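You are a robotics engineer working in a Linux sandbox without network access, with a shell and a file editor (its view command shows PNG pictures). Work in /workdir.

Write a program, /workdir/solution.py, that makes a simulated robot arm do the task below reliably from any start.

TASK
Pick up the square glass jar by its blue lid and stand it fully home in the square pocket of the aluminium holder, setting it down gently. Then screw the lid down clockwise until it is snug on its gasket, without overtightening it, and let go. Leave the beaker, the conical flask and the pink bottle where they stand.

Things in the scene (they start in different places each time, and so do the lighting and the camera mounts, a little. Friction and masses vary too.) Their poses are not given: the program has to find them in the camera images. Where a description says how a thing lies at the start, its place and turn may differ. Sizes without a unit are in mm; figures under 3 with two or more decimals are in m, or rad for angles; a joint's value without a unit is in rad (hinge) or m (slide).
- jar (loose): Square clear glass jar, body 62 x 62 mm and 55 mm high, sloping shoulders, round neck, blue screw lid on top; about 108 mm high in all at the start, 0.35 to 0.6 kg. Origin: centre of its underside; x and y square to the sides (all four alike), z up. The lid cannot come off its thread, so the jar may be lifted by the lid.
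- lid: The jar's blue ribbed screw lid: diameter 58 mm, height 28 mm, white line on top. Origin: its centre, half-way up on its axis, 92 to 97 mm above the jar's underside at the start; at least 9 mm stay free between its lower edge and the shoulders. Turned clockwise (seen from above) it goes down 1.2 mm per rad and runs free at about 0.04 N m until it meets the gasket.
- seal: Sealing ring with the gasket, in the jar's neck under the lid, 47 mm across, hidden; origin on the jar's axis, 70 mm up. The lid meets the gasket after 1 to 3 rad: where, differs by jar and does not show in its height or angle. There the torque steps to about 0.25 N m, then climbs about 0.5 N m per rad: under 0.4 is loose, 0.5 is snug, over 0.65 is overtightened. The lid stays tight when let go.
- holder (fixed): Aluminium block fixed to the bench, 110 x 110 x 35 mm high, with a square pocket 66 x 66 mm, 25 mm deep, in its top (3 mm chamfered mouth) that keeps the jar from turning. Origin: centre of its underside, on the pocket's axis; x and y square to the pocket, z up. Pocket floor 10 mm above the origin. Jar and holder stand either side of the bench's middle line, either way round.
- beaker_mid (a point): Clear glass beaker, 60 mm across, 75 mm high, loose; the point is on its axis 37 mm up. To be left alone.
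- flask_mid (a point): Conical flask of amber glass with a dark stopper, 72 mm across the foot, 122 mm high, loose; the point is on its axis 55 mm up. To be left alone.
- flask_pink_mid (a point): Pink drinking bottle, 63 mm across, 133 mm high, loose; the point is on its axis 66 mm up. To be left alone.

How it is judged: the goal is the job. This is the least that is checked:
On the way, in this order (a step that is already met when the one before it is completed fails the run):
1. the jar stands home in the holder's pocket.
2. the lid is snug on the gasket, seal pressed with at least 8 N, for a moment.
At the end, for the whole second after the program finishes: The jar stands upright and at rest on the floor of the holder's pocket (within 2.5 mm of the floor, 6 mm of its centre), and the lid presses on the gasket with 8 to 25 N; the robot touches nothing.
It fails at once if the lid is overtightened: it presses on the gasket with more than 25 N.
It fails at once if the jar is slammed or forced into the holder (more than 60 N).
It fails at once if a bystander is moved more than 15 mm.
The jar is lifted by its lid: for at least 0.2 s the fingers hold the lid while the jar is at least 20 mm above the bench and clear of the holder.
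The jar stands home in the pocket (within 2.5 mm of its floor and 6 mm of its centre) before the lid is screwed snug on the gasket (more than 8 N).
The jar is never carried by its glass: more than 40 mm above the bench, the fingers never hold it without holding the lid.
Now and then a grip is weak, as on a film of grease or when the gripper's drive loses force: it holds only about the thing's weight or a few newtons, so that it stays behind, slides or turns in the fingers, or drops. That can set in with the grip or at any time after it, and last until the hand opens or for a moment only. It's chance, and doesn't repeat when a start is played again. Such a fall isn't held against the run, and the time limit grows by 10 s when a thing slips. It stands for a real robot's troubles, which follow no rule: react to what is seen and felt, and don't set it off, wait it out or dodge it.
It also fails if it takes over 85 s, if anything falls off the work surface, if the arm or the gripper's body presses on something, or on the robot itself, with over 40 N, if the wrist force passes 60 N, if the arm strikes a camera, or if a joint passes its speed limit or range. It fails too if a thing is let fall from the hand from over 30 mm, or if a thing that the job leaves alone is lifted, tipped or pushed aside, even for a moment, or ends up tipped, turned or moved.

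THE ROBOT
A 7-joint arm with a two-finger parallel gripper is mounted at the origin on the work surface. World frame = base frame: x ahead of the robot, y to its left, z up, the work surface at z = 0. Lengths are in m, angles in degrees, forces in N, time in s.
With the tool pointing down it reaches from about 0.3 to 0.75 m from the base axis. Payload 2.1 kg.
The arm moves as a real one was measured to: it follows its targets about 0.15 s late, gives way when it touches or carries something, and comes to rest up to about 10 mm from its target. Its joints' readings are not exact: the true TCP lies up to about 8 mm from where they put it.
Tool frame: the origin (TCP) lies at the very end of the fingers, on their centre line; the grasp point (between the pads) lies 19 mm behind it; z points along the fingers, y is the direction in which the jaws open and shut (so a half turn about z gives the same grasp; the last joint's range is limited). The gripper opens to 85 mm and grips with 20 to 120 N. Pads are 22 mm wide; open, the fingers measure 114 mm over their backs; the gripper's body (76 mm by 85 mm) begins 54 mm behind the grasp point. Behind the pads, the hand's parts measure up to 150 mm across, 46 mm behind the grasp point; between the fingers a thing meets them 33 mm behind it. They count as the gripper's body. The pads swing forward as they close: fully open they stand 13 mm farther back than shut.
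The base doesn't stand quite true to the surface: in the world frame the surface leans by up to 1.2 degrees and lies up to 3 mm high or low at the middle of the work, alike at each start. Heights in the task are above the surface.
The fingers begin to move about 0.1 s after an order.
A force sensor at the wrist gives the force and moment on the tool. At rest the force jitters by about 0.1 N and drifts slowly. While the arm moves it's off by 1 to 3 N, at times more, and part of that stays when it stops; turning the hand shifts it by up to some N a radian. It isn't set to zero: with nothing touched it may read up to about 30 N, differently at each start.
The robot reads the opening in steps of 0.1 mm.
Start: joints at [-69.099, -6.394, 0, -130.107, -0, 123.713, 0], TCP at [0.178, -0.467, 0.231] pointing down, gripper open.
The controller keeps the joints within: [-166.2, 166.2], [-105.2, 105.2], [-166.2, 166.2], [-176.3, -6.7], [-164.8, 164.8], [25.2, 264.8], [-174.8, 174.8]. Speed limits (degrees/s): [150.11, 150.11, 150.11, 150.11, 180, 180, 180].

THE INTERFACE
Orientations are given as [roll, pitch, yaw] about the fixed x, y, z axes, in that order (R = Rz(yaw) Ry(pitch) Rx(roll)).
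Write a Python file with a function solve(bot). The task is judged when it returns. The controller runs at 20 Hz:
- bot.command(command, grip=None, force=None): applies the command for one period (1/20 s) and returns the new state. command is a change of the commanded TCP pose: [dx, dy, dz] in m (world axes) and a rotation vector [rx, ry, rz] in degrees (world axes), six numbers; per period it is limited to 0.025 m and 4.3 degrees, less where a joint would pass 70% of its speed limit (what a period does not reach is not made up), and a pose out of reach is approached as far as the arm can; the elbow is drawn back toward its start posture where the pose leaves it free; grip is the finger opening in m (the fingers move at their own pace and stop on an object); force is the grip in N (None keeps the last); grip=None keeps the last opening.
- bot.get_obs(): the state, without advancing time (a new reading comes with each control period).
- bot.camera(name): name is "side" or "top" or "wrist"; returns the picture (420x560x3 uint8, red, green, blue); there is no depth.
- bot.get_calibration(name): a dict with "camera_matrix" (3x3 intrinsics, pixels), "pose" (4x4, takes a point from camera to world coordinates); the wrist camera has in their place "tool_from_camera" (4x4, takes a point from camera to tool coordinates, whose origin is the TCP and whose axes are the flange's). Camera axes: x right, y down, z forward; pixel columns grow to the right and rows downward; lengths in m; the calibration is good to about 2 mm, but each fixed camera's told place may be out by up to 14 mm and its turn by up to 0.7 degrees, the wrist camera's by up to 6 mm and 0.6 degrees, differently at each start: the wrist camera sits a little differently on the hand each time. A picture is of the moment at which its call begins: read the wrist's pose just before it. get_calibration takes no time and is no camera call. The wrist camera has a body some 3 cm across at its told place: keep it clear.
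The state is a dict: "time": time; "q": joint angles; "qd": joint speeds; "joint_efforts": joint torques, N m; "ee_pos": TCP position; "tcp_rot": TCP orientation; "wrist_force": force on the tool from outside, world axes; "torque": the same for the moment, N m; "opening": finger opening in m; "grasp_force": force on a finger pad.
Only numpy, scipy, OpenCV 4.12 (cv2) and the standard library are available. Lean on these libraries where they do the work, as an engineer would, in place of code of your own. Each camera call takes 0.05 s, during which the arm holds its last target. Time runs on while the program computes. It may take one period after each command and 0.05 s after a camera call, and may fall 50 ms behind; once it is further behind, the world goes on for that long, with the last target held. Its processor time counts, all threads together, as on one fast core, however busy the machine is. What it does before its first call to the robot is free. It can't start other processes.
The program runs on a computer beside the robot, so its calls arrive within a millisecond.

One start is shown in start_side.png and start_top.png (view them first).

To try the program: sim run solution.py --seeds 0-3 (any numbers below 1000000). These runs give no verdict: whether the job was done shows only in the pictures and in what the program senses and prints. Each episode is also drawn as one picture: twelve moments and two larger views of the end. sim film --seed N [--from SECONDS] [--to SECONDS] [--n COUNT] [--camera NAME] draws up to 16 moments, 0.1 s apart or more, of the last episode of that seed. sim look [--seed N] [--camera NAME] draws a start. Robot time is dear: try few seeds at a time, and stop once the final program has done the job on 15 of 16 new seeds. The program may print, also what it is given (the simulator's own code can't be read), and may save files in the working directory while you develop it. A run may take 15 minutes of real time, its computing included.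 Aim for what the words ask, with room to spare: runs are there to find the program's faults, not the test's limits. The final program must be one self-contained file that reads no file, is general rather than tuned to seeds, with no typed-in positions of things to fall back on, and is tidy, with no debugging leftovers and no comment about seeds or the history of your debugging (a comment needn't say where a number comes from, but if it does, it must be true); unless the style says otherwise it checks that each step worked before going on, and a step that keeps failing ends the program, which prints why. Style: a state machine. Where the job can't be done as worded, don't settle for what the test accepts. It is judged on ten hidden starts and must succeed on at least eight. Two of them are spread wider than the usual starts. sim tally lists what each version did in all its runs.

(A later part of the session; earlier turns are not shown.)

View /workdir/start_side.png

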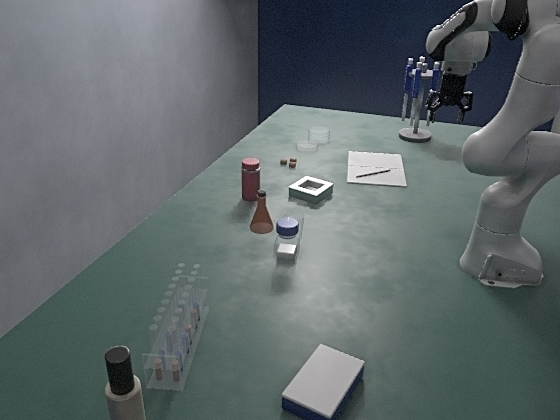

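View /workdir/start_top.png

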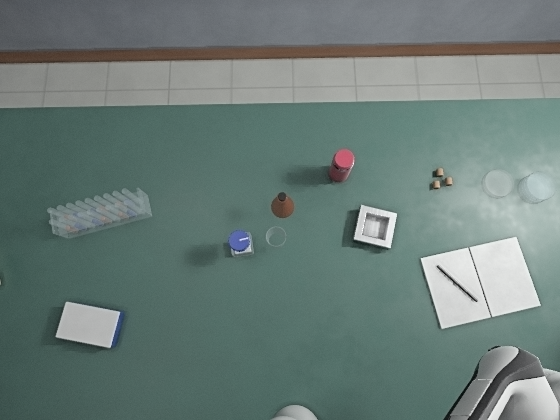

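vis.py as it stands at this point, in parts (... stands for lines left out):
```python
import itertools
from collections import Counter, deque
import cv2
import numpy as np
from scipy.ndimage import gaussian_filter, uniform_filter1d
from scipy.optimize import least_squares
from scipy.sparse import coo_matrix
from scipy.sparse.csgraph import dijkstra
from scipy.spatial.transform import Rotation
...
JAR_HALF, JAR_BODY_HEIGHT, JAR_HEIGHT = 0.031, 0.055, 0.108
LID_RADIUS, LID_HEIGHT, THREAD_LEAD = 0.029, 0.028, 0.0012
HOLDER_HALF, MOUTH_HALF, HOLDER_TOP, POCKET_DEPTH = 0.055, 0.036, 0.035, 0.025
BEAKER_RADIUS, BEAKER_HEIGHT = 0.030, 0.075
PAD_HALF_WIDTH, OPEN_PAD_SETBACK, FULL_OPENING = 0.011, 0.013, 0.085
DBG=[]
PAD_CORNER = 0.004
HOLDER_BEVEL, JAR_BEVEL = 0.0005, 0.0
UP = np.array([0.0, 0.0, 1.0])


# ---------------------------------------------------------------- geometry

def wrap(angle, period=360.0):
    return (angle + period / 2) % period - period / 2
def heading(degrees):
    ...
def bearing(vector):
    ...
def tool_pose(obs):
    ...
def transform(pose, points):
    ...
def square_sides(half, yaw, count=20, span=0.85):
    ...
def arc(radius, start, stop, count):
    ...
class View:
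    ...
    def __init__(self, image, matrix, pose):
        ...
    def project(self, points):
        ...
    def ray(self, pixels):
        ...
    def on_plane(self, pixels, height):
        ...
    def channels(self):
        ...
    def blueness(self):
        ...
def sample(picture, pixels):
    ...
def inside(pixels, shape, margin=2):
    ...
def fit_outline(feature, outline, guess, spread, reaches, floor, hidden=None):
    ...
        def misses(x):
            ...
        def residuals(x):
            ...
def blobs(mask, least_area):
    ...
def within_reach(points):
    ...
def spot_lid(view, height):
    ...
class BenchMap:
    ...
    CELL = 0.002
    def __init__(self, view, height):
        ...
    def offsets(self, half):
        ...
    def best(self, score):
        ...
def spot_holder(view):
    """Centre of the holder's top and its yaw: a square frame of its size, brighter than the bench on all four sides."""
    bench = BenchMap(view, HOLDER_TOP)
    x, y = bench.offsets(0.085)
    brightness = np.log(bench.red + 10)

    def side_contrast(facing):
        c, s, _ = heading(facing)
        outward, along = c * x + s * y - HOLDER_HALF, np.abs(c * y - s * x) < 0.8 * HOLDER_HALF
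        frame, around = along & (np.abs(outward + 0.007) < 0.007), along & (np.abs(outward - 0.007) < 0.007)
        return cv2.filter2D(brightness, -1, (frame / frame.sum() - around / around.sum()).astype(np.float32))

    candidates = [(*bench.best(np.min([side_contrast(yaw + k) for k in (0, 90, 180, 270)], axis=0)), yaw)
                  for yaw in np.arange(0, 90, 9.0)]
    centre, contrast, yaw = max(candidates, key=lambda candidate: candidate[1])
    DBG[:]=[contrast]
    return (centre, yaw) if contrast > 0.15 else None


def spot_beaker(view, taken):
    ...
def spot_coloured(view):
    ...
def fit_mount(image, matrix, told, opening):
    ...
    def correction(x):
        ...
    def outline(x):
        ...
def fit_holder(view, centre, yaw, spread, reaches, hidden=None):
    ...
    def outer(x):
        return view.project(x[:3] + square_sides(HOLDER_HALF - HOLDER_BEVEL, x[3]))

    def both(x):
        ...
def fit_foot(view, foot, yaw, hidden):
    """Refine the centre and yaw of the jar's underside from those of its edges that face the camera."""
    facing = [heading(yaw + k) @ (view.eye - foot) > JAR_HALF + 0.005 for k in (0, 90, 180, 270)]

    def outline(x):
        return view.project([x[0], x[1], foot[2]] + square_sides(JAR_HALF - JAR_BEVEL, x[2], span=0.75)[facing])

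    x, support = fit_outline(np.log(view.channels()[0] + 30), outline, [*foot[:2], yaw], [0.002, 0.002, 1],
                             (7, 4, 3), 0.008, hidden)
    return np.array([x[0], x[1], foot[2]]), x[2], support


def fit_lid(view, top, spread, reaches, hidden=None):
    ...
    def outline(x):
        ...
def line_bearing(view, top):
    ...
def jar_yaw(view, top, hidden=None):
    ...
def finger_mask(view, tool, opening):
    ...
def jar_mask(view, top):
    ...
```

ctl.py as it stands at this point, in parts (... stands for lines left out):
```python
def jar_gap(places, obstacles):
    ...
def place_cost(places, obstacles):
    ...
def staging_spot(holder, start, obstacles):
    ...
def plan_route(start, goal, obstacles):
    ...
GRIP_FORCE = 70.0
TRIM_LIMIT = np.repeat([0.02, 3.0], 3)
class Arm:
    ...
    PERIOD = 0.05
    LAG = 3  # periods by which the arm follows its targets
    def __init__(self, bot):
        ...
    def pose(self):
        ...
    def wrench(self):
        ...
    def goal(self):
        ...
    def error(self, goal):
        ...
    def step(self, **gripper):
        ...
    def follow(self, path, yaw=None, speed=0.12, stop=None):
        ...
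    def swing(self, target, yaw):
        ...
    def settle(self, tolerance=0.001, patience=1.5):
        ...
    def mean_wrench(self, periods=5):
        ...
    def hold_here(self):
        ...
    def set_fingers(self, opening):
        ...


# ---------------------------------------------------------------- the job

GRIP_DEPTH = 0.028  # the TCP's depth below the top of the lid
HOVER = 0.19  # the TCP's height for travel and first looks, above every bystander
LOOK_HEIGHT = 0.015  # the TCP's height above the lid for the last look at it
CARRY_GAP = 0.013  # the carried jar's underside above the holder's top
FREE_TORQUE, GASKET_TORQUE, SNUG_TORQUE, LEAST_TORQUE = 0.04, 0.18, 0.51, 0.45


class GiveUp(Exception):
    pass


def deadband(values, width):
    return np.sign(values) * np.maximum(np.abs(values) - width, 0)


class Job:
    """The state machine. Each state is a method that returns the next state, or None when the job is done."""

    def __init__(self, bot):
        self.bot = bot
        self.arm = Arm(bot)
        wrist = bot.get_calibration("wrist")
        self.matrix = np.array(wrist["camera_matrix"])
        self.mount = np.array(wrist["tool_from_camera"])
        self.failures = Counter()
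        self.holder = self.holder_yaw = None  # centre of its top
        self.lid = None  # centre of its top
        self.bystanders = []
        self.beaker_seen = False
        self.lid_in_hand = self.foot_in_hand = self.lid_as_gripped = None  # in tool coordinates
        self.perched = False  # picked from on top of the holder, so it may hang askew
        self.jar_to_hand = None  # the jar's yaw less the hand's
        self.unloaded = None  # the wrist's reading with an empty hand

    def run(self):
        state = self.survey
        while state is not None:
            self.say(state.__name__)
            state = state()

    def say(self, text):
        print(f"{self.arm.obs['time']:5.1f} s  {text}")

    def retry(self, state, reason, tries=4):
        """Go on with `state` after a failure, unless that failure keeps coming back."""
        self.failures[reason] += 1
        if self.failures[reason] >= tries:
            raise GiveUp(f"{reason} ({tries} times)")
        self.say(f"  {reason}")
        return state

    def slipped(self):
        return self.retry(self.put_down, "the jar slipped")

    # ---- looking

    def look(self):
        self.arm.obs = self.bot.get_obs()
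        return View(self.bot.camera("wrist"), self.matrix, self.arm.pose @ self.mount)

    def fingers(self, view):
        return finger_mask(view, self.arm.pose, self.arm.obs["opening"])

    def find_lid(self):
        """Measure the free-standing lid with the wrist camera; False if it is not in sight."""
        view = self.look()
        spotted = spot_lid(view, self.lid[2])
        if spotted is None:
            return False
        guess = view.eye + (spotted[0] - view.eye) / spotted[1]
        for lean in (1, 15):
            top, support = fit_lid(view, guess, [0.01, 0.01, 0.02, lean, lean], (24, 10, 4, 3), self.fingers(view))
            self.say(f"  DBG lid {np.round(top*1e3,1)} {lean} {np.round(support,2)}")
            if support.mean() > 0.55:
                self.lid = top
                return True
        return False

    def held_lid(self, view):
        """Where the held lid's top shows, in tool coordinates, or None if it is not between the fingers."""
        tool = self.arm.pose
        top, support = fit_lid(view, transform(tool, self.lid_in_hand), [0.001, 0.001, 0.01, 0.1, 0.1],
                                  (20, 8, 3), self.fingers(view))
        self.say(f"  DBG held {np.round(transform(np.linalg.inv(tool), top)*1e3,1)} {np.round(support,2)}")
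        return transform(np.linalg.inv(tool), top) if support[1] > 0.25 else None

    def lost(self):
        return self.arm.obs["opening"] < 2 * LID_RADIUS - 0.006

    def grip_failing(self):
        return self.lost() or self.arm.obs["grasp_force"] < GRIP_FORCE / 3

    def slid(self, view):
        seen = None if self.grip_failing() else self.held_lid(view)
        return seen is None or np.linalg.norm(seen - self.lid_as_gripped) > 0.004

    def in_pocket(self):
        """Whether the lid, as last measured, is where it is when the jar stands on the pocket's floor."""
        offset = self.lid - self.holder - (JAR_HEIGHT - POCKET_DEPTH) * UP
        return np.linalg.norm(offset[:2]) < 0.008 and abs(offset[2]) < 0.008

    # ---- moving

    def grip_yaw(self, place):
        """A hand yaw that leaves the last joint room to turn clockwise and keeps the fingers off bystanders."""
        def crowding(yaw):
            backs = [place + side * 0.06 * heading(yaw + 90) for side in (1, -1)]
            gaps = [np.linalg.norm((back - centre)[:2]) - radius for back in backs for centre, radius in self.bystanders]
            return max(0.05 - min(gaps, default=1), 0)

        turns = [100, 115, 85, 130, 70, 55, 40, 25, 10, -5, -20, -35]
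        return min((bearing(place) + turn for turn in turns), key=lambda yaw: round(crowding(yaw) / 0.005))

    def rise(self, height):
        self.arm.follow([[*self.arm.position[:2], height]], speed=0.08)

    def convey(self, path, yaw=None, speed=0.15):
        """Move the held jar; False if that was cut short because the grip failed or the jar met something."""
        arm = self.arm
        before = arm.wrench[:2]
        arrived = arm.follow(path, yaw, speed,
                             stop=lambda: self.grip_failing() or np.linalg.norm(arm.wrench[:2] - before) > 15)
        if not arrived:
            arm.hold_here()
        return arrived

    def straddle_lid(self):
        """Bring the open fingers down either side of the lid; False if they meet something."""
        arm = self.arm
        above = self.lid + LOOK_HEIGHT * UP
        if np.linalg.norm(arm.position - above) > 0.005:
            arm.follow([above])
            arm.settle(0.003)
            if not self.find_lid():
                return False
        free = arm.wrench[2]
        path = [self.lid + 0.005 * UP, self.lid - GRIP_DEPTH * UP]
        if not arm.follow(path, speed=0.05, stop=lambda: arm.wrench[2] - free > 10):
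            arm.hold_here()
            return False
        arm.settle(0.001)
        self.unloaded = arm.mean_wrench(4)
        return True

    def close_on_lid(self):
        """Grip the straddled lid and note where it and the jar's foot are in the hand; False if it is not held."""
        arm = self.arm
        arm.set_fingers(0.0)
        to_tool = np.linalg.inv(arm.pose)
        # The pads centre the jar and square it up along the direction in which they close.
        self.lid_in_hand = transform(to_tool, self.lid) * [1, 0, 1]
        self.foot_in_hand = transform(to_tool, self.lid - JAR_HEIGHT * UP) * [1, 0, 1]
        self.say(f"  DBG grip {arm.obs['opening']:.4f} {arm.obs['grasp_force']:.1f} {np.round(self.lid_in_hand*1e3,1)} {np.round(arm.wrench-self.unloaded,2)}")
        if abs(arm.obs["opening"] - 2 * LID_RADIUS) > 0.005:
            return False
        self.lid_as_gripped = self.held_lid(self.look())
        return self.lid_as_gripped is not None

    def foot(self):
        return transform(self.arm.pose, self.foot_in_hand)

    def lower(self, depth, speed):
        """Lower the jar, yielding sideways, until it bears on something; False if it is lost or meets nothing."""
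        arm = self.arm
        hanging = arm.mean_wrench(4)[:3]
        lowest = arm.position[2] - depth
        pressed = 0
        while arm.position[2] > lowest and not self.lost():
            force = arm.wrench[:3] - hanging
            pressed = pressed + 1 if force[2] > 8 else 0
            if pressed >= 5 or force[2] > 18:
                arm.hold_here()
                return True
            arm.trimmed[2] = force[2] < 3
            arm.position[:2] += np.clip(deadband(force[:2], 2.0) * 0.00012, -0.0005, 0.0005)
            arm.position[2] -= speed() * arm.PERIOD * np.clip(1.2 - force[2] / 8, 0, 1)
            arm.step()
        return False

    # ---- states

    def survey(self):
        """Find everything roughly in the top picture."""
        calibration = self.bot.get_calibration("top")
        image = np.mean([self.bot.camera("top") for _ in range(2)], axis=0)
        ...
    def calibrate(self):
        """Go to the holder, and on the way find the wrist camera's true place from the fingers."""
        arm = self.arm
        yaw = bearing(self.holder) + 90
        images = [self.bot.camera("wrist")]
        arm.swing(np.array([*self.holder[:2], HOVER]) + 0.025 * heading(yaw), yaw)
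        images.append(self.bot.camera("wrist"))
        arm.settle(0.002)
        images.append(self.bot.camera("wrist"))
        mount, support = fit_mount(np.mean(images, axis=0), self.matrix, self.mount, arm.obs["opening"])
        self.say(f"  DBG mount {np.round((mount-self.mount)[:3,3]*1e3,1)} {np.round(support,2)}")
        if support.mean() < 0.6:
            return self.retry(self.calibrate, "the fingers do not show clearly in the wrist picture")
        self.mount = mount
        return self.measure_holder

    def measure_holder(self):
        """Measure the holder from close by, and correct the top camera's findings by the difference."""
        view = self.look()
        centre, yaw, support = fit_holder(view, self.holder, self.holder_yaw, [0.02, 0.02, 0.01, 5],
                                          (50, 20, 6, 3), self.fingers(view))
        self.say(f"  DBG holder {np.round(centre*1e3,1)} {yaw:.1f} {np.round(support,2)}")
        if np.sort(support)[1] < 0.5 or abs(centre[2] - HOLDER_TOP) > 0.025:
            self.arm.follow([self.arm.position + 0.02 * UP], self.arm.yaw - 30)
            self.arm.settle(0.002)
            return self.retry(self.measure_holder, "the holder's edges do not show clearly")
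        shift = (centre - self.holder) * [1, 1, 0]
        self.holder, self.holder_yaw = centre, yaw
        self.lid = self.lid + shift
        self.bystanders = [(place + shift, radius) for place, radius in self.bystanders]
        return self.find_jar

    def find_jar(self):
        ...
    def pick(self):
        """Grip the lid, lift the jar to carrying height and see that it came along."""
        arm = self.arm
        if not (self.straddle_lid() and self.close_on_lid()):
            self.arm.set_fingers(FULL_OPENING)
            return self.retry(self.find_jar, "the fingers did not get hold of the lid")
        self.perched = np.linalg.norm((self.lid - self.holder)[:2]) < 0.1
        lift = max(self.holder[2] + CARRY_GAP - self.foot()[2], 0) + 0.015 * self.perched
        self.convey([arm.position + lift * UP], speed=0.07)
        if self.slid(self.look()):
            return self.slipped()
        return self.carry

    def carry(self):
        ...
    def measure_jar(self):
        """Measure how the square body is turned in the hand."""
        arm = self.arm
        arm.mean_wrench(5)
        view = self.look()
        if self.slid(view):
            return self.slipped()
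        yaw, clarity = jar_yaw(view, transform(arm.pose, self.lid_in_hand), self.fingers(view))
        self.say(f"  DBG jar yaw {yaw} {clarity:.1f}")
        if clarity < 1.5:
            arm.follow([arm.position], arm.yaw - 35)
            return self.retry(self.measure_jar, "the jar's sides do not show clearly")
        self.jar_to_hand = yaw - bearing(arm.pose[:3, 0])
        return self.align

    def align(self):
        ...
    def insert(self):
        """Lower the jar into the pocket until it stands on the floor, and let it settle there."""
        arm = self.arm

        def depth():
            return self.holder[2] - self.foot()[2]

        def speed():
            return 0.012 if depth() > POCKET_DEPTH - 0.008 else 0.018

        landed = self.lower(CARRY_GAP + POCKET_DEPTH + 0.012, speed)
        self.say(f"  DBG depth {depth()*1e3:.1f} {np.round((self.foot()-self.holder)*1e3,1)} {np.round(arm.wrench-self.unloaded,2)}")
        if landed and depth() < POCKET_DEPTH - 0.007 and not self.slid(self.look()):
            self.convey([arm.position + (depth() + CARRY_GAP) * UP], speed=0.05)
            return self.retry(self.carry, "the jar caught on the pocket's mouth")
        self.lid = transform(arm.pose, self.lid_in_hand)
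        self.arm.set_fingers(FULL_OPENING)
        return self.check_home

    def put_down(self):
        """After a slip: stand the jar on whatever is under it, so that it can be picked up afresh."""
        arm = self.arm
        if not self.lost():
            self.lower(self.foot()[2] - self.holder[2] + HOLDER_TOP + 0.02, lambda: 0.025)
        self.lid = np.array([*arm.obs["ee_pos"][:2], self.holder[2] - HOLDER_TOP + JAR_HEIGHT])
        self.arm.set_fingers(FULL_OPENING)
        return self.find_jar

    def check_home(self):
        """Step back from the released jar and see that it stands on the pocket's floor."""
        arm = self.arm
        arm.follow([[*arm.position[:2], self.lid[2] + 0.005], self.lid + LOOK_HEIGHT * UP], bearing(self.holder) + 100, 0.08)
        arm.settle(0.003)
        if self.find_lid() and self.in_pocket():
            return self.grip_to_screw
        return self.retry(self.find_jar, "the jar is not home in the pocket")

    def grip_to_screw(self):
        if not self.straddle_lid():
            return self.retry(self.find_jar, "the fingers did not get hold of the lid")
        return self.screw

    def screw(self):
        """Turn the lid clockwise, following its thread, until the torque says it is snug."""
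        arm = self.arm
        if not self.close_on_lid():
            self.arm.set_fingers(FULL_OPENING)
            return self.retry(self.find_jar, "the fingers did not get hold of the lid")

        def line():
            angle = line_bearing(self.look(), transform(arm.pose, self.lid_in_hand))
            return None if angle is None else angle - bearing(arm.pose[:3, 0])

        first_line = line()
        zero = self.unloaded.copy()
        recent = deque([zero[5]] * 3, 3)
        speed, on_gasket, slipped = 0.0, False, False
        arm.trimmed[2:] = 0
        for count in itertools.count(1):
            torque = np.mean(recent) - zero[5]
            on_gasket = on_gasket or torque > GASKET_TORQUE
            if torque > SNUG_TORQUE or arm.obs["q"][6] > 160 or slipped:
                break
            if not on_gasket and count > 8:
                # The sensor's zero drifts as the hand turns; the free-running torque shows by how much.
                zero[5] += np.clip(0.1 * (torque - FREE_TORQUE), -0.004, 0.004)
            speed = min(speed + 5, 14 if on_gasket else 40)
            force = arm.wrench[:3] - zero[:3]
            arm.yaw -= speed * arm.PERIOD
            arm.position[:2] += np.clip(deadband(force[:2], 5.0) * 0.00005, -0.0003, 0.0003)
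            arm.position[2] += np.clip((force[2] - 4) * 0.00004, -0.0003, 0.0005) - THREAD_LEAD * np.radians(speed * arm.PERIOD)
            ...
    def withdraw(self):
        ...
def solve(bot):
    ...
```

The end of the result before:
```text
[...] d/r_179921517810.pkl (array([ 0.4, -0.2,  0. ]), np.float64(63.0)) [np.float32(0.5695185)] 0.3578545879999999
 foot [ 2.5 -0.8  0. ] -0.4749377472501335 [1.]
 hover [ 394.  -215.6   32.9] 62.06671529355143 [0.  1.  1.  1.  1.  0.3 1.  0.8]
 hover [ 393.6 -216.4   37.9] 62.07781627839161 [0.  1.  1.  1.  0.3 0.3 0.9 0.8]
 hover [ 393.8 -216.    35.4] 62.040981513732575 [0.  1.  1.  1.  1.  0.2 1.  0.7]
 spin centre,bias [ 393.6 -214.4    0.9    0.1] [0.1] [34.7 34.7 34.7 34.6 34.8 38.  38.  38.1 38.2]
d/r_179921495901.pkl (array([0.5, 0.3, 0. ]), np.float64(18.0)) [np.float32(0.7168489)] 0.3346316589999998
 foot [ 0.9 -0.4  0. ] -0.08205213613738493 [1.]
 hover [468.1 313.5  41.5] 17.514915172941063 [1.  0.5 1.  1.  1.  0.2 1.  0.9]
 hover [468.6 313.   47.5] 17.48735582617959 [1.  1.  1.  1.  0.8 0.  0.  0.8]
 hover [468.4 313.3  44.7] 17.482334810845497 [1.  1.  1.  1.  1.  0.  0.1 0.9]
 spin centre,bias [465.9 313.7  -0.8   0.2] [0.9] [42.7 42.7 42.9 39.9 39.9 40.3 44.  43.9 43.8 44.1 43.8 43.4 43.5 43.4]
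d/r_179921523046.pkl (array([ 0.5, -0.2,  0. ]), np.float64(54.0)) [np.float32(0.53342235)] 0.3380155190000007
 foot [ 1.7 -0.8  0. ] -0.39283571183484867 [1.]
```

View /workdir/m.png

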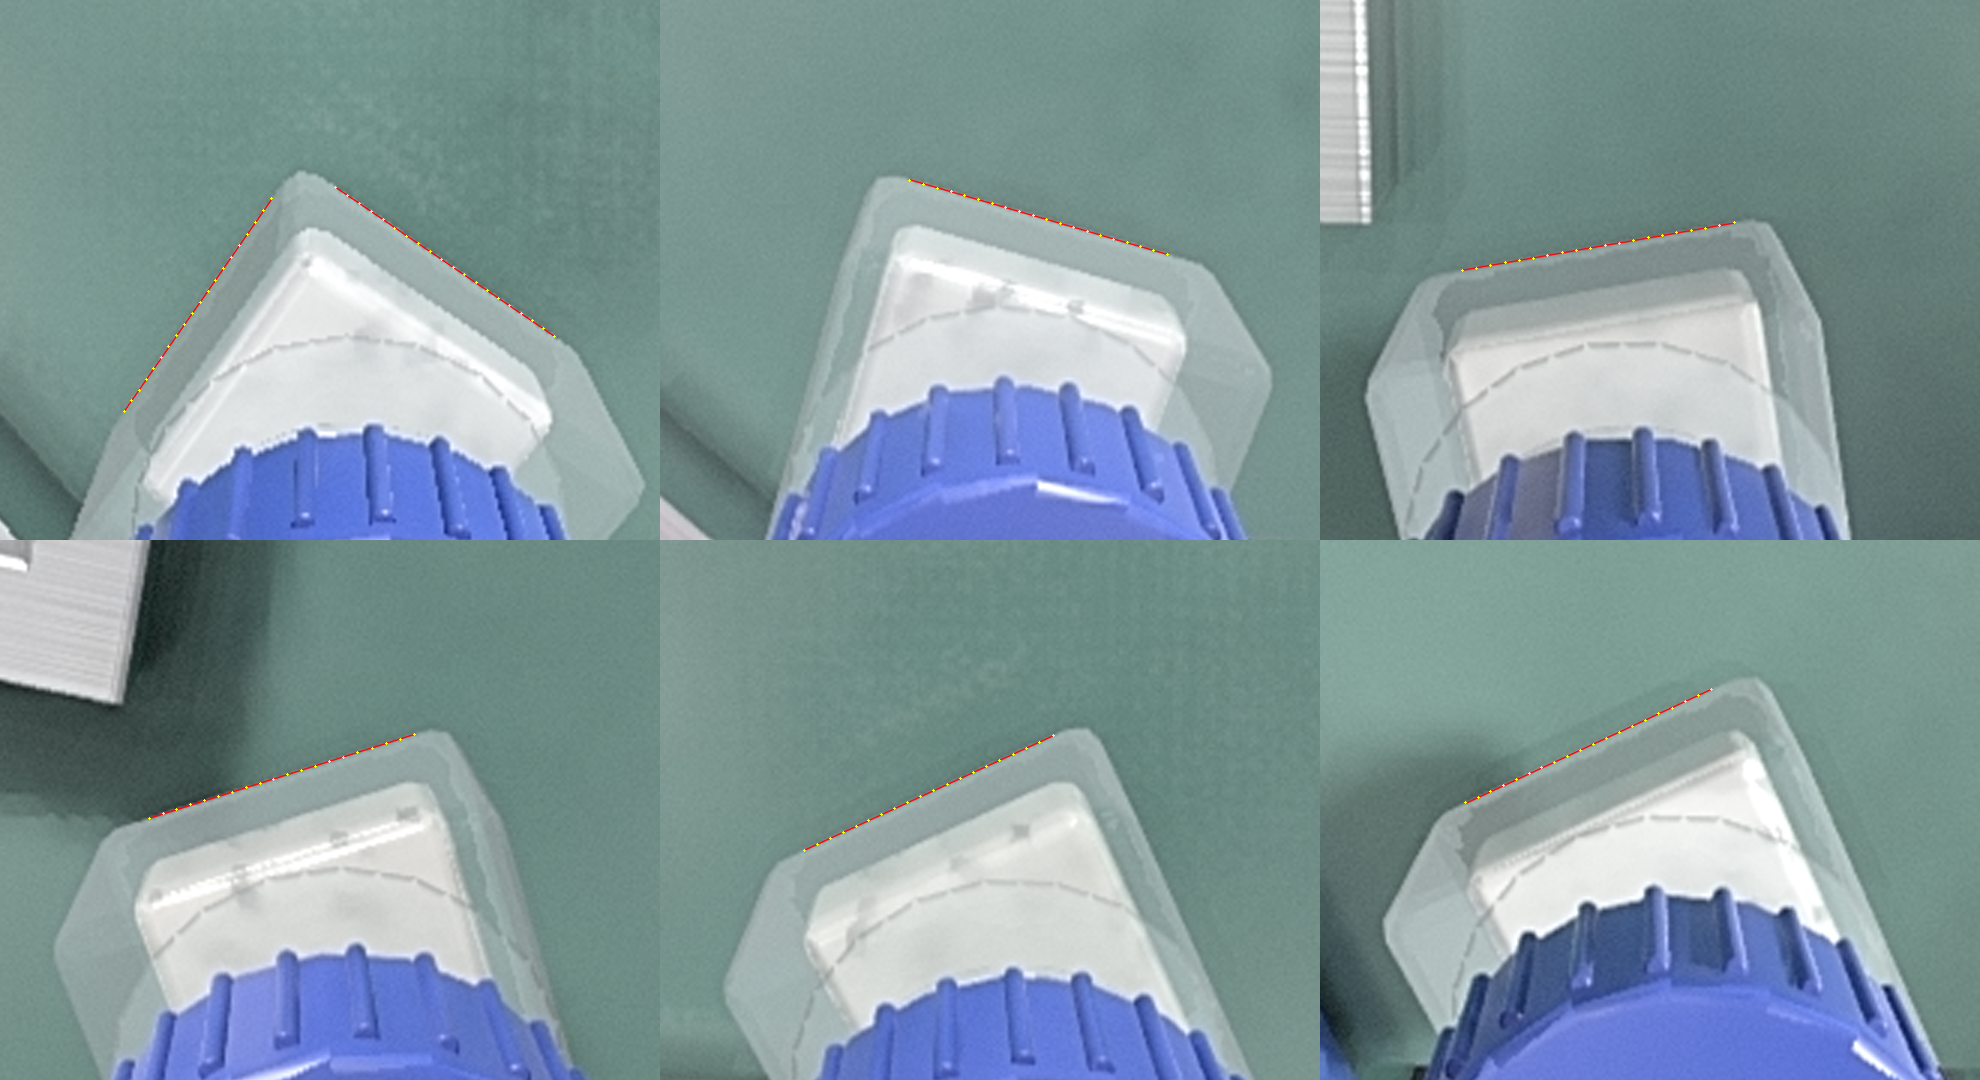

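```bash
cd /workdir; cat > ed.py <<'E'
class Ed:
    def __init__(s,f): s.f=f; s.s=open(f).read()
    def rep(s,a,b):
        assert s.s.count(a)==1,(s.s.count(a),a); s.s=s.s.replace(a,b)
    def between(s,a,b,new):
        i=s.s.index(a); j=s.s.index(b,i); s.s=s.s[:i]+new+s.s[j:]
    def save(s): open(s.f,'w').write(s.s)
E
python3 - <<'E'
from ed import Ed
v=Ed('vis.py')
v.rep("HOLDER_BEVEL, JAR_BEVEL = 0.0005, 0.0\n","");v.rep(" - HOLDER_BEVEL","");v.rep(" - JAR_BEVEL","");v.rep("    DBG[:]=[contrast]\n","")
v.rep("JAR_HALF + 0.005","JAR_HALF + 0.008")
v.save()
c=Ed('ctl.py')
c.rep("CARRY_GAP = 0.013","SENSOR_SETBACK = 0.173  # from the TCP back to the flange, where the wrist's moments are taken\nCARRY_GAP = 0.016")
c.between("    def lower(self","    # ---- states",'''    def aim_foot(self, place):
        """Set the hand's goal so that the jar's foot comes over `place`, however the hand leans just now."""
        self.arm.position[:2] = place[:2] - (self.arm.pose[:3, :3] @ self.foot_in_hand)[:2]

    def contact_point(self, wrench):
        """Where under the jar's foot, relative to its centre, a single force would give `wrench`."""
        lever = self.arm.pose[:3, :3] @ (self.foot_in_hand + SENSOR_SETBACK * UP)
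        moment = wrench[3:] - np.cross(lever, wrench[:3])
        return np.array([-moment[1], moment[0]]) / wrench[2]

    def lower(self, place, floor, speed):
        """Lower the jar's foot onto `place` until it bears on something; False if it is lost or meets nothing.

        If it meets something well above `floor`, it feels its way off that for a few seconds.
        """
        arm = self.arm
        hanging = arm.mean_wrench(4)
        load, offset = np.zeros(6), np.zeros(2)
        pressed = 0
        while self.foot()[2] > floor - 0.012 and not self.lost():
            load += 0.5 * (arm.wrench - hanging - load)
            left = self.foot()[2] - floor
            caught = left > FLOOR_TOLERANCE
            pressed = pressed + 1 if load[2] > 7.5 else max(pressed - 1, 0) * caught
            if pressed >= (70 if caught else 5) or load[2] > 22:
                arm.hold_here()
                return True
            if caught and load[2] > 5:
                away = -self.contact_point(load) / JAR_HALF
                offset += 0.00025 * away / max(1, np.linalg.norm(away))
                self.say(f"  DBG feel {left*1e3:.1f} {np.round(away,1)} {np.round(offset*1e3,1)} {np.round((self.foot()-place)[:2]*1e3,1)} {np.round(load,2)}")
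            else:
                offset += np.clip(deadband(load[:2], 2.0) * 0.00012, -0.0005, 0.0005)
            offset = np.clip(offset, -0.008, 0.008)
            self.aim_foot(place[:2] + offset)
            arm.trimmed[2] = load[2] < 3
            pace = speed if left > 0.012 else min(speed, 0.012)
            arm.position[2] -= pace * arm.PERIOD * np.clip(1.2 - load[2] / 8, -0.5, 1)
            arm.step()
        return False

''')
c.rep("FREE_TORQUE, GASKET","FLOOR_TOLERANCE = 0.008  # how well the cameras tell the height of the jar's foot above a floor\nFREE_TORQUE, GASKET")
c.rep("abs(offset[2]) < 0.008","abs(offset[2]) < FLOOR_TOLERANCE")
c.rep(" + 0.025 * heading(yaw), yaw)",", yaw)")
c.rep("np.sort(support)[1] < 0.5 or abs(centre[2] - HOLDER_TOP) > 0.025","support[0].mean() < 0.6 or support[1].mean() < 0.3 or abs(centre[2] - HOLDER_TOP) > 0.025")
c.rep('''        self.convey([arm.position + lift * UP], speed=0.07)
''','''        self.lift(lift)
''')
c.rep("    def straddle_lid",'''    def lift(self, distance):
        """Raise the held jar and wait until the arm has taken up its weight."""
        arm = self.arm
        if self.convey([arm.position + distance * UP], speed=0.07):
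            for _ in range(25):
                if arm.obs["ee_pos"][2] > arm.position[2] - 0.003 or self.grip_failing():
                    break
                arm.step()

    def straddle_lid''')
c.between("        yaw, clarity = jar_yaw","    def put_down",'''        lid = transform(arm.pose, self.lid_in_hand)
        hidden = self.fingers(view)
        yaw, clarity = jar_yaw(view, lid, hidden)
        self.say(f"  DBG jar yaw {yaw} {clarity:.1f}")
        if clarity < 1.5:
            self.convey([arm.position], arm.yaw - 35)
            return self.retry(self.measure_jar, "the jar's sides do not show clearly")
        foot, refined, support = fit_foot(view, self.foot(), yaw, hidden)
        self.say(f"  DBG foot {np.round((foot-self.foot())@arm.pose[:3,:3]*1e3,1)} {refined:.1f} {support}")
        if support.mean() > 0.6:
            self.foot_in_hand, yaw = transform(np.linalg.inv(arm.pose), foot), refined
        self.jar_to_hand = yaw - bearing(arm.pose[:3, 0])
        return self.align

    def align(self):
        """Hold the jar square above the pocket, measuring the holder again past the jar."""
        arm = self.arm
        yaw = bearing(self.holder) + 90
        yaw += wrap(self.holder_yaw - self.jar_to_hand - yaw, 90)
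        hand = Rotation.from_euler("xyz", [180, 0, yaw], degrees=True)
        arrived = self.convey([self.holder + CARRY_GAP * UP - hand.apply(self.foot_in_hand)], yaw)
        arm.mean_wrench(6)
        view = self.look()
        if self.slid(view):
            return self.slipped()
        if not arrived:
            return self.retry(self.align, "the carrying was interrupted")
        hidden = self.fingers(view) | jar_mask(view, transform(arm.pose, self.lid_in_hand))
        centre, turn, support = fit_holder(view, self.holder, self.holder_yaw, [0.003, 0.003, 0.0003, 1], (10, 4), hidden)
        self.say(f"  DBG holder {np.round(centre*1e3,1)} {turn:.1f} {np.round(support.ravel(),2)} foot {np.round(self.foot()*1e3,1)}")
        if min(support[:, ::2].max(), support[:, 1::2].max()) > 0.3:
            self.holder, self.holder_yaw = centre, turn
        arm.yaw += wrap(self.holder_yaw - self.jar_to_hand - arm.yaw, 90)
        for _ in range(50):
            self.aim_foot(self.holder)
            arm.step()
            if self.grip_failing():
                return self.slipped()
            if np.linalg.norm((self.foot() - self.holder)[:2]) < 0.0012 and abs(arm.error(arm.goal())[5]) < 1:
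                break
        return self.insert

    def insert(self):
        """Lower the jar into the pocket until it stands on the floor, and let go so that it settles there."""
        arm = self.arm
        floor = self.holder[2] - POCKET_DEPTH
        landed = self.lower(self.holder, floor, 0.018)
        self.say(f"  DBG landed {landed} {np.round((self.foot()-self.holder)*1e3,1)} {np.round(arm.wrench-self.unloaded,2)}")
        if landed and self.foot()[2] > floor + FLOOR_TOLERANCE and not self.slid(self.look()):
            self.lift(self.holder[2] + CARRY_GAP - self.foot()[2])
            return self.retry(self.carry, "the jar caught on the pocket's mouth", tries=3)
        self.lid = transform(arm.pose, self.lid_in_hand)
        arm.set_fingers(FULL_OPENING)
        return self.check_home

''')
c.rep("self.lower(self.foot()[2] - self.holder[2] + HOLDER_TOP + 0.02, lambda: 0.025)","self.lower(self.foot(), self.holder[2] - HOLDER_TOP - 0.008, 0.025, feel=False)")
c.rep("def lower(self, place, floor, speed)","def lower(self, place, floor, speed, feel)")
c.rep("caught = left > FLOOR_TOLERANCE","caught = feel and left > FLOOR_TOLERANCE")
c.rep("If it meets something well","With `feel`, if it meets something well")
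c.rep("floor, 0.018)","floor, 0.018, feel=True)")
c.save()
E
cat vis.py ctl.py wrap.py > dev.py; sim run dev.py --seeds 2,4,5,6 | grep -v "DBG line\|DBG held"
```

```text
seed 2: ran (40.53 s, 0.38 s of it while the program computed)
  peaks (forces smoothed over 0.04 s; joint_speed as a share of its limit): {'wrist_N': 10.13, 'joint_speed': 0.33}
  printed:
      0.0 s  survey
      0.0 s    DBG [ 0.401 -0.332  0.108] [0.63  0.286 0.035] [[0.68, 0.006], [0.807, -0.044], [0.52, 0.032]]
      0.0 s  calibrate
      4.5 s    DBG mount [-4.6  2.2 -0.6] [1. 1. 1. 1. 1. 1.]
      4.5 s  measure_holder
      4.5 s    DBG holder [620.9 278.7  38.9] 53.7 [[1. 1. 1. 1.]
     [1. 1. 1. 1.]]
      4.5 s  find_jar
      7.3 s    DBG lid [ 390.2 -335.5  111.3] 1 [1.   0.78]
      7.3 s  pick
      8.8 s    DBG lid [ 391.6 -333.6  109.1] 1 [0.97 0.72]
     12.6 s    DBG grip 0.0563 75.2 [ -0.5   0.  -27.5] [ 0.2  -0.13  0.17 -0.03  0.02 -0.02]
     14.0 s  carry
     14.0 s    DBG gap 0.057 0.303 [0.558 0.17  0.039]
     18.2 s  measure_jar
     18.4 s    DBG jar yaw 72.0 4.8
     18.4 s    DBG foot [ 0.7 -1.5  0. ] 72.1 [1. 1.]
     18.4 s  align
     20.2 s    DBG holder [619.2 280.8  38.8] 53.6 [0.   0.05 1.   0.95 0.   0.   0.15 0.  ] foot [626.  276.6  53.2]
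     21.0 s  insert
     22.5 s    DBG feel 26.1 [ 0.9 -0.9] [ 0.2 -0.2] [-0.8 -1. ] [-0.33 -1.09  5.37 -0.12  0.24  0.03]
     22.5 s    DBG feel 26.0 [ 1.  -0.9] [ 0.4 -0.3] [-0.4 -1. ] [-0.48 -1.28  5.93 -0.16  0.31  0.04]
     22.6 s    DBG feel 25.9 [ 1.1 -1. ] [ 0.6 -0.5] [-0.1 -0.9] [-0.5  -1.46  6.36 -0.18  0.34  0.04]
     22.6 s    DBG feel 25.8 [ 1.1 -1. ] [ 0.7 -0.7] [ 0.3 -0.8] [-0.58 -1.56  6.74 -0.18  0.38  0.04]
     22.7 s    DBG feel 25.7 [ 1.1 -0.9] [ 0.9 -0.8] [ 0.8 -0.6] [-0.6  -1.56  7.02 -0.18  0.4   0.04]
     22.7 s    DBG feel 25.7 [ 1.  -0.8] [ 1.1 -1. ] [ 1.3 -0.4] [-0.69 -1.45  7.37 -0.18  0.41  0.04]
     22.8 s    DBG feel 25.6 [ 1.  -0.9] [ 1.3 -1.2] [ 1.8 -0.3] [-0.77 -1.53  7.69 -0.17  0.42  0.04]
     22.8 s    DBG feel 25.5 [ 1.1 -0.8] [ 1.5 -1.3] [ 2.3 -0.2] [-0.79 -1.53  8.04 -0.19  0.47  0.04]
     22.9 s    DBG feel 25.4 [ 1.1 -0.7] [ 1.7 -1.4] [ 2.6 -0.2] [-1.09 -1.57  8.36 -0.21  0.56  0.05]
     22.9 s    DBG feel 25.2 [ 1.2 -0.7] [ 1.9 -1.6] [ 2.9 -0.3] [-1.28 -1.7   8.6  -0.23  0.64  0.05]
     23.0 s    DBG feel 25.2 [ 1.2 -0.8] [ 2.2 -1.7] [ 3.  -0.4] [-1.44 -1.76  8.81 -0.23  0.7   0.04]
     23.0 s    DBG feel 25.1 [ 1.2 -0.8] [ 2.4 -1.8] [ 3.1 -0.5] [-1.58 -1.74  9.02 -0.22  0.74  0.05]
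     23.1 s    DBG feel 25.1 [ 1.3 -0.8] [ 2.6 -1.9] [ 3.1 -0.6] [-1.67 -1.69  9.08 -0.21  0.78  0.04]
     23.1 s    DBG feel 25.1 [ 1.2 -0.7] [ 2.8 -2.1] [ 3.2 -0.6] [-1.79 -1.68  9.28 -0.2   0.81  0.05]
     23.2 s    DBG feel 25.0 [ 1.3 -0.7] [ 3.  -2.2] [ 3.3 -0.7] [-1.83 -1.64  9.3  -0.19  0.84  0.05]
     23.2 s    DBG feel 25.0 [ 1.4 -0.8] [ 3.2 -2.3] [ 3.5 -0.7] [-1.86 -1.63  9.42 -0.18  0.88  0.05]
     23.3 s    DBG feel 24.9 [ 1.4 -0.7] [ 3.5 -2.4] [ 3.6 -0.8] [-2.04 -1.6   9.44 -0.18  0.93  0.05]
     23.3 s    DBG feel 24.8 [ 1.5 -0.7] [ 3.7 -2.5] [ 3.8 -0.9] [-2.17 -1.55  9.5  -0.16  0.98  0.05]
     23.4 s    DBG feel 24.7 [ 1.5 -0.7] [ 3.9 -2.7] [ 3.9 -1. ] [-2.28 -1.43  9.61 -0.14  1.01  0.04]
     23.4 s    DBG feel 24.7 [ 1.5 -0.8] [ 4.1 -2.8] [ 3.8 -1.2] [-2.34 -1.38  9.56 -0.1   1.03  0.04]
     23.5 s    DBG feel 24.6 [ 1.5 -0.8] [ 4.3 -2.9] [ 3.7 -1.3] [-2.36 -1.25  9.49 -0.07  1.03  0.04]
     23.5 s    DBG feel 24.6 [ 1.4 -0.9] [ 4.6 -3. ] [ 3.8 -1.4] [-2.43 -1.17  9.41 -0.03  1.03  0.04]
     23.6 s    DBG feel 24.5 [ 1.5 -0.9] [ 4.8 -3.2] [ 3.8 -1.6] [-2.33 -1.09  9.42  0.    1.03  0.03]
     23.6 s    DBG feel 24.5 [ 1.5 -0.9] [ 5.  -3.3] [ 3.8 -1.6] [-2.31 -0.95  9.31  0.04  1.04  0.03]
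     23.7 s    DBG feel 24.4 [ 1.6 -0.9] [ 5.2 -3.4] [ 4.  -1.9] [-2.32 -0.8   9.25  0.06  1.05  0.04]
     23.7 s    DBG feel 24.3 [ 1.5 -1. ] [ 5.4 -3.6] [ 4.1 -2. ] [-2.4  -0.78  9.19  0.09  1.06  0.02]
     23.8 s    DBG feel 24.2 [ 1.6 -1. ] [ 5.6 -3.7] [ 4.3 -2.3] [-2.35 -0.66  9.1   0.12  1.07  0.02]
     23.8 s    DBG feel 23.8 [ 1.5 -1.2] [ 5.8 -3.8] [ 4.1 -2.3] [-1.71  0.15  6.01  0.27  0.73 -0.04]
     25.3 s    DBG landed True [  5.   -1.6 -22.4] [-6.92  1.85  4.61  0.57  1.94 -0.05]
     25.8 s  check_home
     28.1 s    DBG lid [622.7 279.7 122.7] 1 [1.   0.67]
     28.1 s  grip_to_screw
     30.6 s  screw
     31.1 s    DBG grip 0.0563 75.0 [  0.2  -0.  -27.6] [-3.16 -1.48  2.86 -0.43  0.9  -0.03]
     37.6 s    the lid took 0.56 N m
     37.6 s  withdraw
     39.2 s    DBG lid [623.1 278.8 120. ] 1 [1.   0.81]
    Done: the jar is home and its lid is snug.
    /workdir/d/r_179921550525.pkl
seed 4: ran (40.67 s, 0.37 s of it while the program computed)
  peaks (forces smoothed over 0.04 s; joint_speed as a share of its limit): {'wrist_N': 8.84, 'joint_speed': 0.37}
  printed:
      0.0 s  survey
      0.0 s    DBG [ 0.516 -0.272  0.108] [0.548 0.298 0.035] [[0.642, 0.014], [0.79, -0.085], [0.466, 0.046]]
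      0.0 s  calibrate
      4.4 s    DBG mount [ 0.7  0.6 -4.7] [1. 1. 1. 1. 1. 1.]
      4.4 s  measure_holder
      4.4 s    DBG holder [563.3 300.5  37.3] 63.4 [[0.   0.9  1.   1.  ]
     [1.   0.55 1.   0.  ]]
      4.4 s  find_jar
      7.1 s    DBG lid [ 531.8 -281.   108.8] 1 [1.   0.75]
      7.1 s  pick
      9.1 s    DBG lid [ 532.4 -278.7  105.4] 1 [1.   0.61]
     12.9 s    DBG grip 0.0563 75.6 [ -0.1  -0.  -27.6] [ 0.63 -0.41 -0.96 -0.07 -0.14  0.  ]
     14.3 s  carry
     14.3 s    DBG gap 0.055 0.237 [0.521 0.183 0.037]
     18.6 s  measure_jar
     18.8 s    DBG jar yaw 1.5 6.6
     18.8 s    DBG foot [ 1.4  0.4 -0. ] 1.8 [1.]
     18.8 s  align
     20.6 s    DBG holder [562.7 301.6  37.2] 63.2 [0.   0.3  1.   0.55 0.   0.   0.1  0.  ] foot [567.3 299.5  51.5]
     21.5 s  insert
     22.9 s    DBG feel 25.8 [ 1.2 -0.6] [ 0.2 -0.1] [ 0.  -0.6] [ 0.3  -0.72  5.12 -0.08  0.1   0.02]
     23.0 s    DBG feel 25.7 [ 1.2 -0.5] [ 0.5 -0.2] [ 0.2 -0.7] [ 0.33 -0.85  5.74 -0.11  0.12  0.03]
     23.0 s    DBG feel 25.5 [ 1.1 -0.3] [ 0.7 -0.3] [ 0.4 -0.8] [ 0.19 -0.93  6.36 -0.15  0.16  0.03]
     23.1 s    DBG feel 25.5 [ 1.2 -0.4] [ 0.9 -0.4] [ 0.6 -0.8] [ 0.05 -1.16  6.82 -0.2   0.22  0.04]
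     23.1 s    DBG feel 25.4 [ 1.1 -0.4] [ 1.2 -0.5] [ 0.9 -0.8] [-0.18 -1.39  7.3  -0.24  0.29  0.04]
     23.2 s    DBG feel 25.3 [ 1.2 -0.4] [ 1.4 -0.5] [ 1.2 -0.8] [-0.28 -1.39  7.69 -0.24  0.34  0.05]
     23.2 s    DBG feel 25.2 [ 1.3 -0.3] [ 1.6 -0.6] [ 1.4 -0.7] [-0.28 -1.33  8.02 -0.24  0.38  0.04]
     23.3 s    DBG feel 25.2 [ 1.3 -0.4] [ 1.9 -0.7] [ 1.8 -0.4] [-0.34 -1.38  8.35 -0.24  0.41  0.05]
     23.3 s    DBG feel 25.1 [ 1.4 -0.4] [ 2.1 -0.7] [ 2.1 -0.1] [-0.37 -1.43  8.53 -0.24  0.43  0.04]
     23.4 s    DBG feel 25.1 [ 1.3 -0.5] [ 2.4 -0.8] [2.5 0.1] [-0.49 -1.45  8.6  -0.23  0.46  0.04]
     23.4 s    DBG feel 25.0 [ 1.3 -0.4] [ 2.6 -0.9] [2.9 0.3] [-0.56 -1.36  8.73 -0.22  0.48  0.04]
     23.5 s    DBG feel 24.9 [ 1.3 -0.4] [ 2.8 -1. ] [3.2 0.5] [-0.62 -1.36  8.86 -0.2   0.49  0.04]
     23.5 s    DBG feel 24.8 [ 1.4 -0.4] [ 3.1 -1. ] [3.6 0.6] [-0.79 -1.49  9.11 -0.24  0.57  0.04]
     23.6 s    DBG feel 24.7 [ 1.5 -0.5] [ 3.3 -1.1] [3.9 0.5] [-0.94 -1.61  9.26 -0.25  0.65  0.04]
     23.6 s    DBG feel 24.6 [ 1.6 -0.5] [ 3.6 -1.2] [4.1 0.4] [-1.14 -1.63  9.34 -0.25  0.72  0.05]
     23.7 s    DBG feel 24.6 [ 1.6 -0.5] [ 3.8 -1.2] [4.3 0.3] [-1.36 -1.65  9.47 -0.24  0.78  0.06]
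     23.7 s    DBG feel 24.5 [ 1.6 -0.5] [ 4.  -1.3] [4.3 0.3] [-1.47 -1.62  9.61 -0.23  0.83  0.05]
     23.8 s    DBG feel 24.5 [ 1.7 -0.5] [ 4.3 -1.4] [4.5 0.2] [-1.57 -1.59  9.69 -0.22  0.87  0.04]
     23.8 s    DBG feel 24.4 [ 1.7 -0.5] [ 4.5 -1.5] [4.5 0.2] [-1.67 -1.58  9.76 -0.21  0.91  0.05]
     23.9 s    DBG feel 24.4 [ 1.7 -0.6] [ 4.7 -1.6] [4.6 0.1] [-1.74 -1.51  9.76 -0.18  0.94  0.04]
     23.9 s    DBG feel 24.3 [ 1.7 -0.6] [ 5.  -1.6] [ 4.6 -0.1] [-1.76 -1.43  9.65 -0.14  0.95  0.04]
     24.0 s    DBG feel 24.3 [ 1.7 -0.6] [ 5.2 -1.7] [ 4.5 -0.2] [-1.81 -1.25  9.54 -0.11  0.95  0.04]
     24.0 s    DBG feel 24.3 [ 1.7 -0.6] [ 5.5 -1.8] [ 4.5 -0.3] [-1.8  -1.04  9.47 -0.07  0.94  0.04]
     24.1 s    DBG feel 24.2 [ 1.8 -0.6] [ 5.7 -1.9] [ 4.6 -0.4] [-1.71 -0.93  9.46 -0.04  0.94  0.04]
     24.1 s    DBG feel 24.1 [ 1.8 -0.7] [ 5.9 -2. ] [ 4.7 -0.6] [-1.77 -0.9   9.36 -0.01  0.94  0.03]
     24.2 s    DBG feel 24.0 [ 1.8 -0.6] [ 6.2 -2.1] [ 4.8 -0.8] [-1.75 -0.81  9.13 -0.    0.94  0.02]
     24.2 s    DBG feel 23.2 [ 1.7 -0.9] [ 6.4 -2.2] [ 4.6 -1.1] [-1.04  0.31  5.69  0.25  0.57 -0.01]
     25.8 s    DBG landed True [  5.5  -0.6 -22.7] [-6.36  0.38  4.88  0.22  1.86 -0.04]
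     26.3 s  check_home
     27.7 s    DBG lid [565.5 300.3 121.6] 1 [0.97 0.72]
     27.7 s  grip_to_screw
     30.9 s  screw
     31.4 s    DBG grip 0.0563 75.6 [ -0.1  -0.  -27.5] [-0.34 -0.31  0.68 -0.05  0.07 -0.01]
     37.3 s    the lid took 0.55 N m
     37.3 s  withdraw
     39.3 s    DBG lid [564.3 299.5 120.1] 1 [1.   0.81]
    Done: the jar is home and its lid is snug.
    /workdir/d/r_179921550052.pkl
seed 5: ran (39.43 s, 0.38 s of it while the program computed)
  peaks (forces smoothed over 0.04 s; joint_speed as a share of its limit): {'wrist_N': 9.31, 'joint_speed': 0.38}
  printed:
      0.0 s  survey
      0.0 s    DBG [0.508 0.076 0.108] [ 0.526 -0.242  0.035] [[0.638, 0.047], [0.782, 0.05], [0.558, -0.012]]
      0.0 s  calibrate
      3.4 s    DBG mount [ 3.9  2.8 -2.9] [1. 1. 1. 1. 1. 1.]
      3.4 s  measure_holder
      3.5 s    DBG holder [ 535.4 -249.9   27.4] 52.8 [[0.   1.   1.   1.  ]
     [1.   1.   0.6  0.85]]
      3.5 s  find_jar
      5.4 s    DBG lid [512.4  73.6 109.3] 1 [1.   0.78]
      5.4 s  pick
      7.0 s    DBG lid [512.2  74.9 109.2] 1 [1.   0.36]
     10.7 s    DBG grip 0.0563 75.2 [  0.2   0.  -27.2] [ 0.75  0.18  0.77  0.05 -0.21  0.  ]
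     12.0 s  carry
     12.0 s    DBG gap 0.036 0.036 [ 0.493 -0.132  0.027]
     14.2 s  measure_jar
     14.4 s    DBG jar yaw 12.0 5.8
     14.4 s    DBG foot [ 2. -1. -0.] 12.0 [1.]
     14.4 s  align
     16.2 s    DBG holder [ 536.8 -248.4   27.5] 52.9 [0.   1.   1.   0.25 0.   0.1  0.05 0.  ] foot [ 537.6 -251.7   41.5]
     17.2 s  insert
     18.4 s    DBG feel 30.2 [ 1.6 -0.4] [ 0.2 -0.1] [-0.3  0.9] [-0.31  0.46  5.1   0.2   0.3  -0.  ]
     18.4 s    DBG feel 30.1 [ 1.6 -0.4] [ 0.5 -0.1] [-0.3  0.8] [-0.19  0.48  5.71  0.21  0.3  -0.01]
     18.5 s    DBG feel 30.1 [ 1.6 -0.6] [ 0.7 -0.2] [-0.4  0.8] [ 0.01  0.4   6.18  0.22  0.27 -0.01]
     18.5 s    DBG feel 30.1 [ 1.5 -0.6] [ 0.9 -0.3] [-0.4  0.7] [ 0.02  0.42  6.43  0.24  0.26 -0.01]
     18.6 s    DBG feel 30.0 [ 1.5 -0.6] [ 1.2 -0.4] [-0.3  0.7] [ 0.04  0.49  6.68  0.26  0.28 -0.01]
     18.6 s    DBG feel 30.0 [ 1.3 -0.6] [ 1.4 -0.5] [0.  0.5] [-0.18  0.61  6.95  0.29  0.31 -0.01]
     18.7 s    DBG feel 29.8 [ 1.4 -0.6] [ 1.6 -0.6] [0.4 0.4] [-0.34  0.69  7.23  0.32  0.37 -0.01]
     18.7 s    DBG feel 29.6 [ 1.5 -0.7] [ 1.9 -0.7] [0.8 0.2] [-0.45  0.74  7.69  0.37  0.44 -0.02]
     18.8 s    DBG feel 29.4 [ 1.7 -0.7] [ 2.1 -0.8] [ 1.3 -0. ] [-0.59  0.88  8.07  0.42  0.53 -0.01]
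     18.8 s    DBG feel 29.3 [ 1.6 -0.8] [ 2.3 -0.9] [ 1.7 -0.3] [-0.85  0.95  8.53  0.46  0.6  -0.01]
     20.4 s    DBG landed True [  3.7  -0.1 -19.2] [-5.07  4.4   5.67  1.1   1.26  0.11]
     20.9 s  check_home
     23.2 s    DBG lid [ 538.2 -249.3  115.8] 1 [1.   0.58]
     23.2 s  grip_to_screw
     26.5 s  screw
     27.0 s    DBG grip 0.0563 75.5 [  0.1   0.  -28.9] [ 0.69 -0.37  0.8  -0.09 -0.15 -0.01]
     35.9 s    the lid took 0.97 N m
     35.9 s  withdraw
     38.1 s    DBG lid [ 534.6 -249.9  111.4] 1 [0.92 0.78]
    Done: the jar is home and its lid is snug.
    /workdir/d/r_179921550062.pkl
seed 6: ran (43.18 s, 0.38 s of it while the program computed)
  peaks (forces smoothed over 0.04 s; joint_speed as a share of its limit): {'wrist_N': 11.43, 'joint_speed': 0.22}
  printed:
      0.0 s  survey
      0.0 s    DBG [ 0.502 -0.215  0.108] [0.544 0.316 0.035] [[0.757, 0.149], [0.498, -0.03]]
      0.0 s  calibrate
      5.4 s    DBG mount [-0.1  2.3  4.3] [1. 1. 1. 1. 1. 1.]
      5.4 s  measure_holder
      5.5 s    DBG holder [556.5 318.2  41.1] 75.6 [[0.7  1.   1.   1.  ]
     [1.   0.15 1.   1.  ]]
      5.5 s  find_jar
      7.9 s    DBG lid [ 505.6 -212.9  109.9] 1 [1.   0.75]
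      7.9 s  pick
      9.2 s    DBG lid [ 506.  -210.6  107.6] 1 [0.97 0.72]
     12.6 s    DBG grip 0.0563 75.9 [ -0.2   0.  -27. ] [ 0.77 -0.3  -0.67 -0.04 -0.1   0.  ]
     14.1 s  carry
     14.1 s    DBG gap 0.055 0.109 [0.514 0.201 0.041]
     17.6 s  measure_jar
     17.8 s    DBG jar yaw 49.5 6.8
     17.8 s    DBG foot [ 1.  -0.5  0. ] 49.3 [1.]
     17.8 s  align
     19.6 s    DBG holder [555.6 319.4  41.2] 75.6 [0.25 0.05 1.   1.   0.   0.   0.   0.  ] foot [560.4 318.1  55.1]
     20.5 s  insert
     22.1 s    DBG feel 23.1 [0.7 1.2] [0.1 0.2] [-0.4  0.2] [-0.6   0.28  5.01 -0.11  0.26 -0.  ]
     22.1 s    DBG feel 23.0 [0.6 1.1] [0.2 0.4] [-0.3  0.4] [-0.83  0.23  5.54 -0.13  0.31 -0.01]
     22.2 s    DBG feel 22.9 [0.6 1.2] [0.4 0.7] [-0.1  0.7] [-0.96  0.26  6.11 -0.16  0.36 -0.02]
     22.2 s    DBG feel 22.8 [0.7 1.2] [0.5 0.9] [0.  0.9] [-1.07  0.23  6.59 -0.18  0.41 -0.03]
     22.3 s    DBG feel 22.7 [0.6 1.2] [0.6 1.1] [0.2 1.1] [-1.29  0.19  7.02 -0.21  0.45 -0.03]
     22.3 s    DBG feel 22.6 [0.4 1.3] [0.7 1.3] [0.4 1.2] [-1.51  0.19  7.37 -0.24  0.48 -0.03]
     22.4 s    DBG feel 22.6 [0.6 1.2] [0.8 1.6] [0.8 1.4] [-1.43  0.05  7.63 -0.26  0.51 -0.03]
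     22.4 s    DBG feel 22.5 [0.7 1.3] [0.9 1.8] [1.  1.6] [-1.41  0.04  7.83 -0.29  0.53 -0.03]
     22.5 s    DBG feel 22.4 [0.8 1.4] [1. 2.] [1.3 1.7] [-1.38  0.08  8.01 -0.31  0.54 -0.03]
     22.5 s    DBG feel 22.3 [0.7 1.4] [1.1 2.2] [1.6 1.9] [-1.48  0.07  8.2  -0.34  0.56 -0.03]
     22.6 s    DBG feel 22.2 [0.8 1.4] [1.3 2.4] [1.9 2.1] [-1.6  -0.05  8.45 -0.36  0.61 -0.03]
     24.4 s    DBG landed True [  1.5   2.9 -25.1] [-2.58 -2.78  4.69 -0.61  1.    0.25]
     24.9 s  check_home
     26.9 s    DBG lid [557.2 320.1 124.3] 1 [1.   0.72]
     26.9 s  grip_to_screw
     30.2 s  screw
     30.7 s    DBG grip 0.0561 75.8 [  0.4   0.  -27.2] [-0.13 -0.03 -0.65 -0.09  0.07 -0.  ]
     39.3 s    the lid took 0.72 N m
     39.3 s  withdraw
     41.8 s    DBG lid [555.1 315.4 118.7] 1 [0.97 0.75]
    Done: the jar is home and its lid is snug.
    /workdir/d/r_179921550280.pkl
seed 2 drawn, picture: /workdir/pics/film_14_2.png
seed 4 drawn, picture: /workdir/pics/film_14_4.png
seed 5 drawn, picture: /workdir/pics/film_14_5.png
seed 6 drawn, picture: /workdir/pics/film_14_6.png
4 run
```

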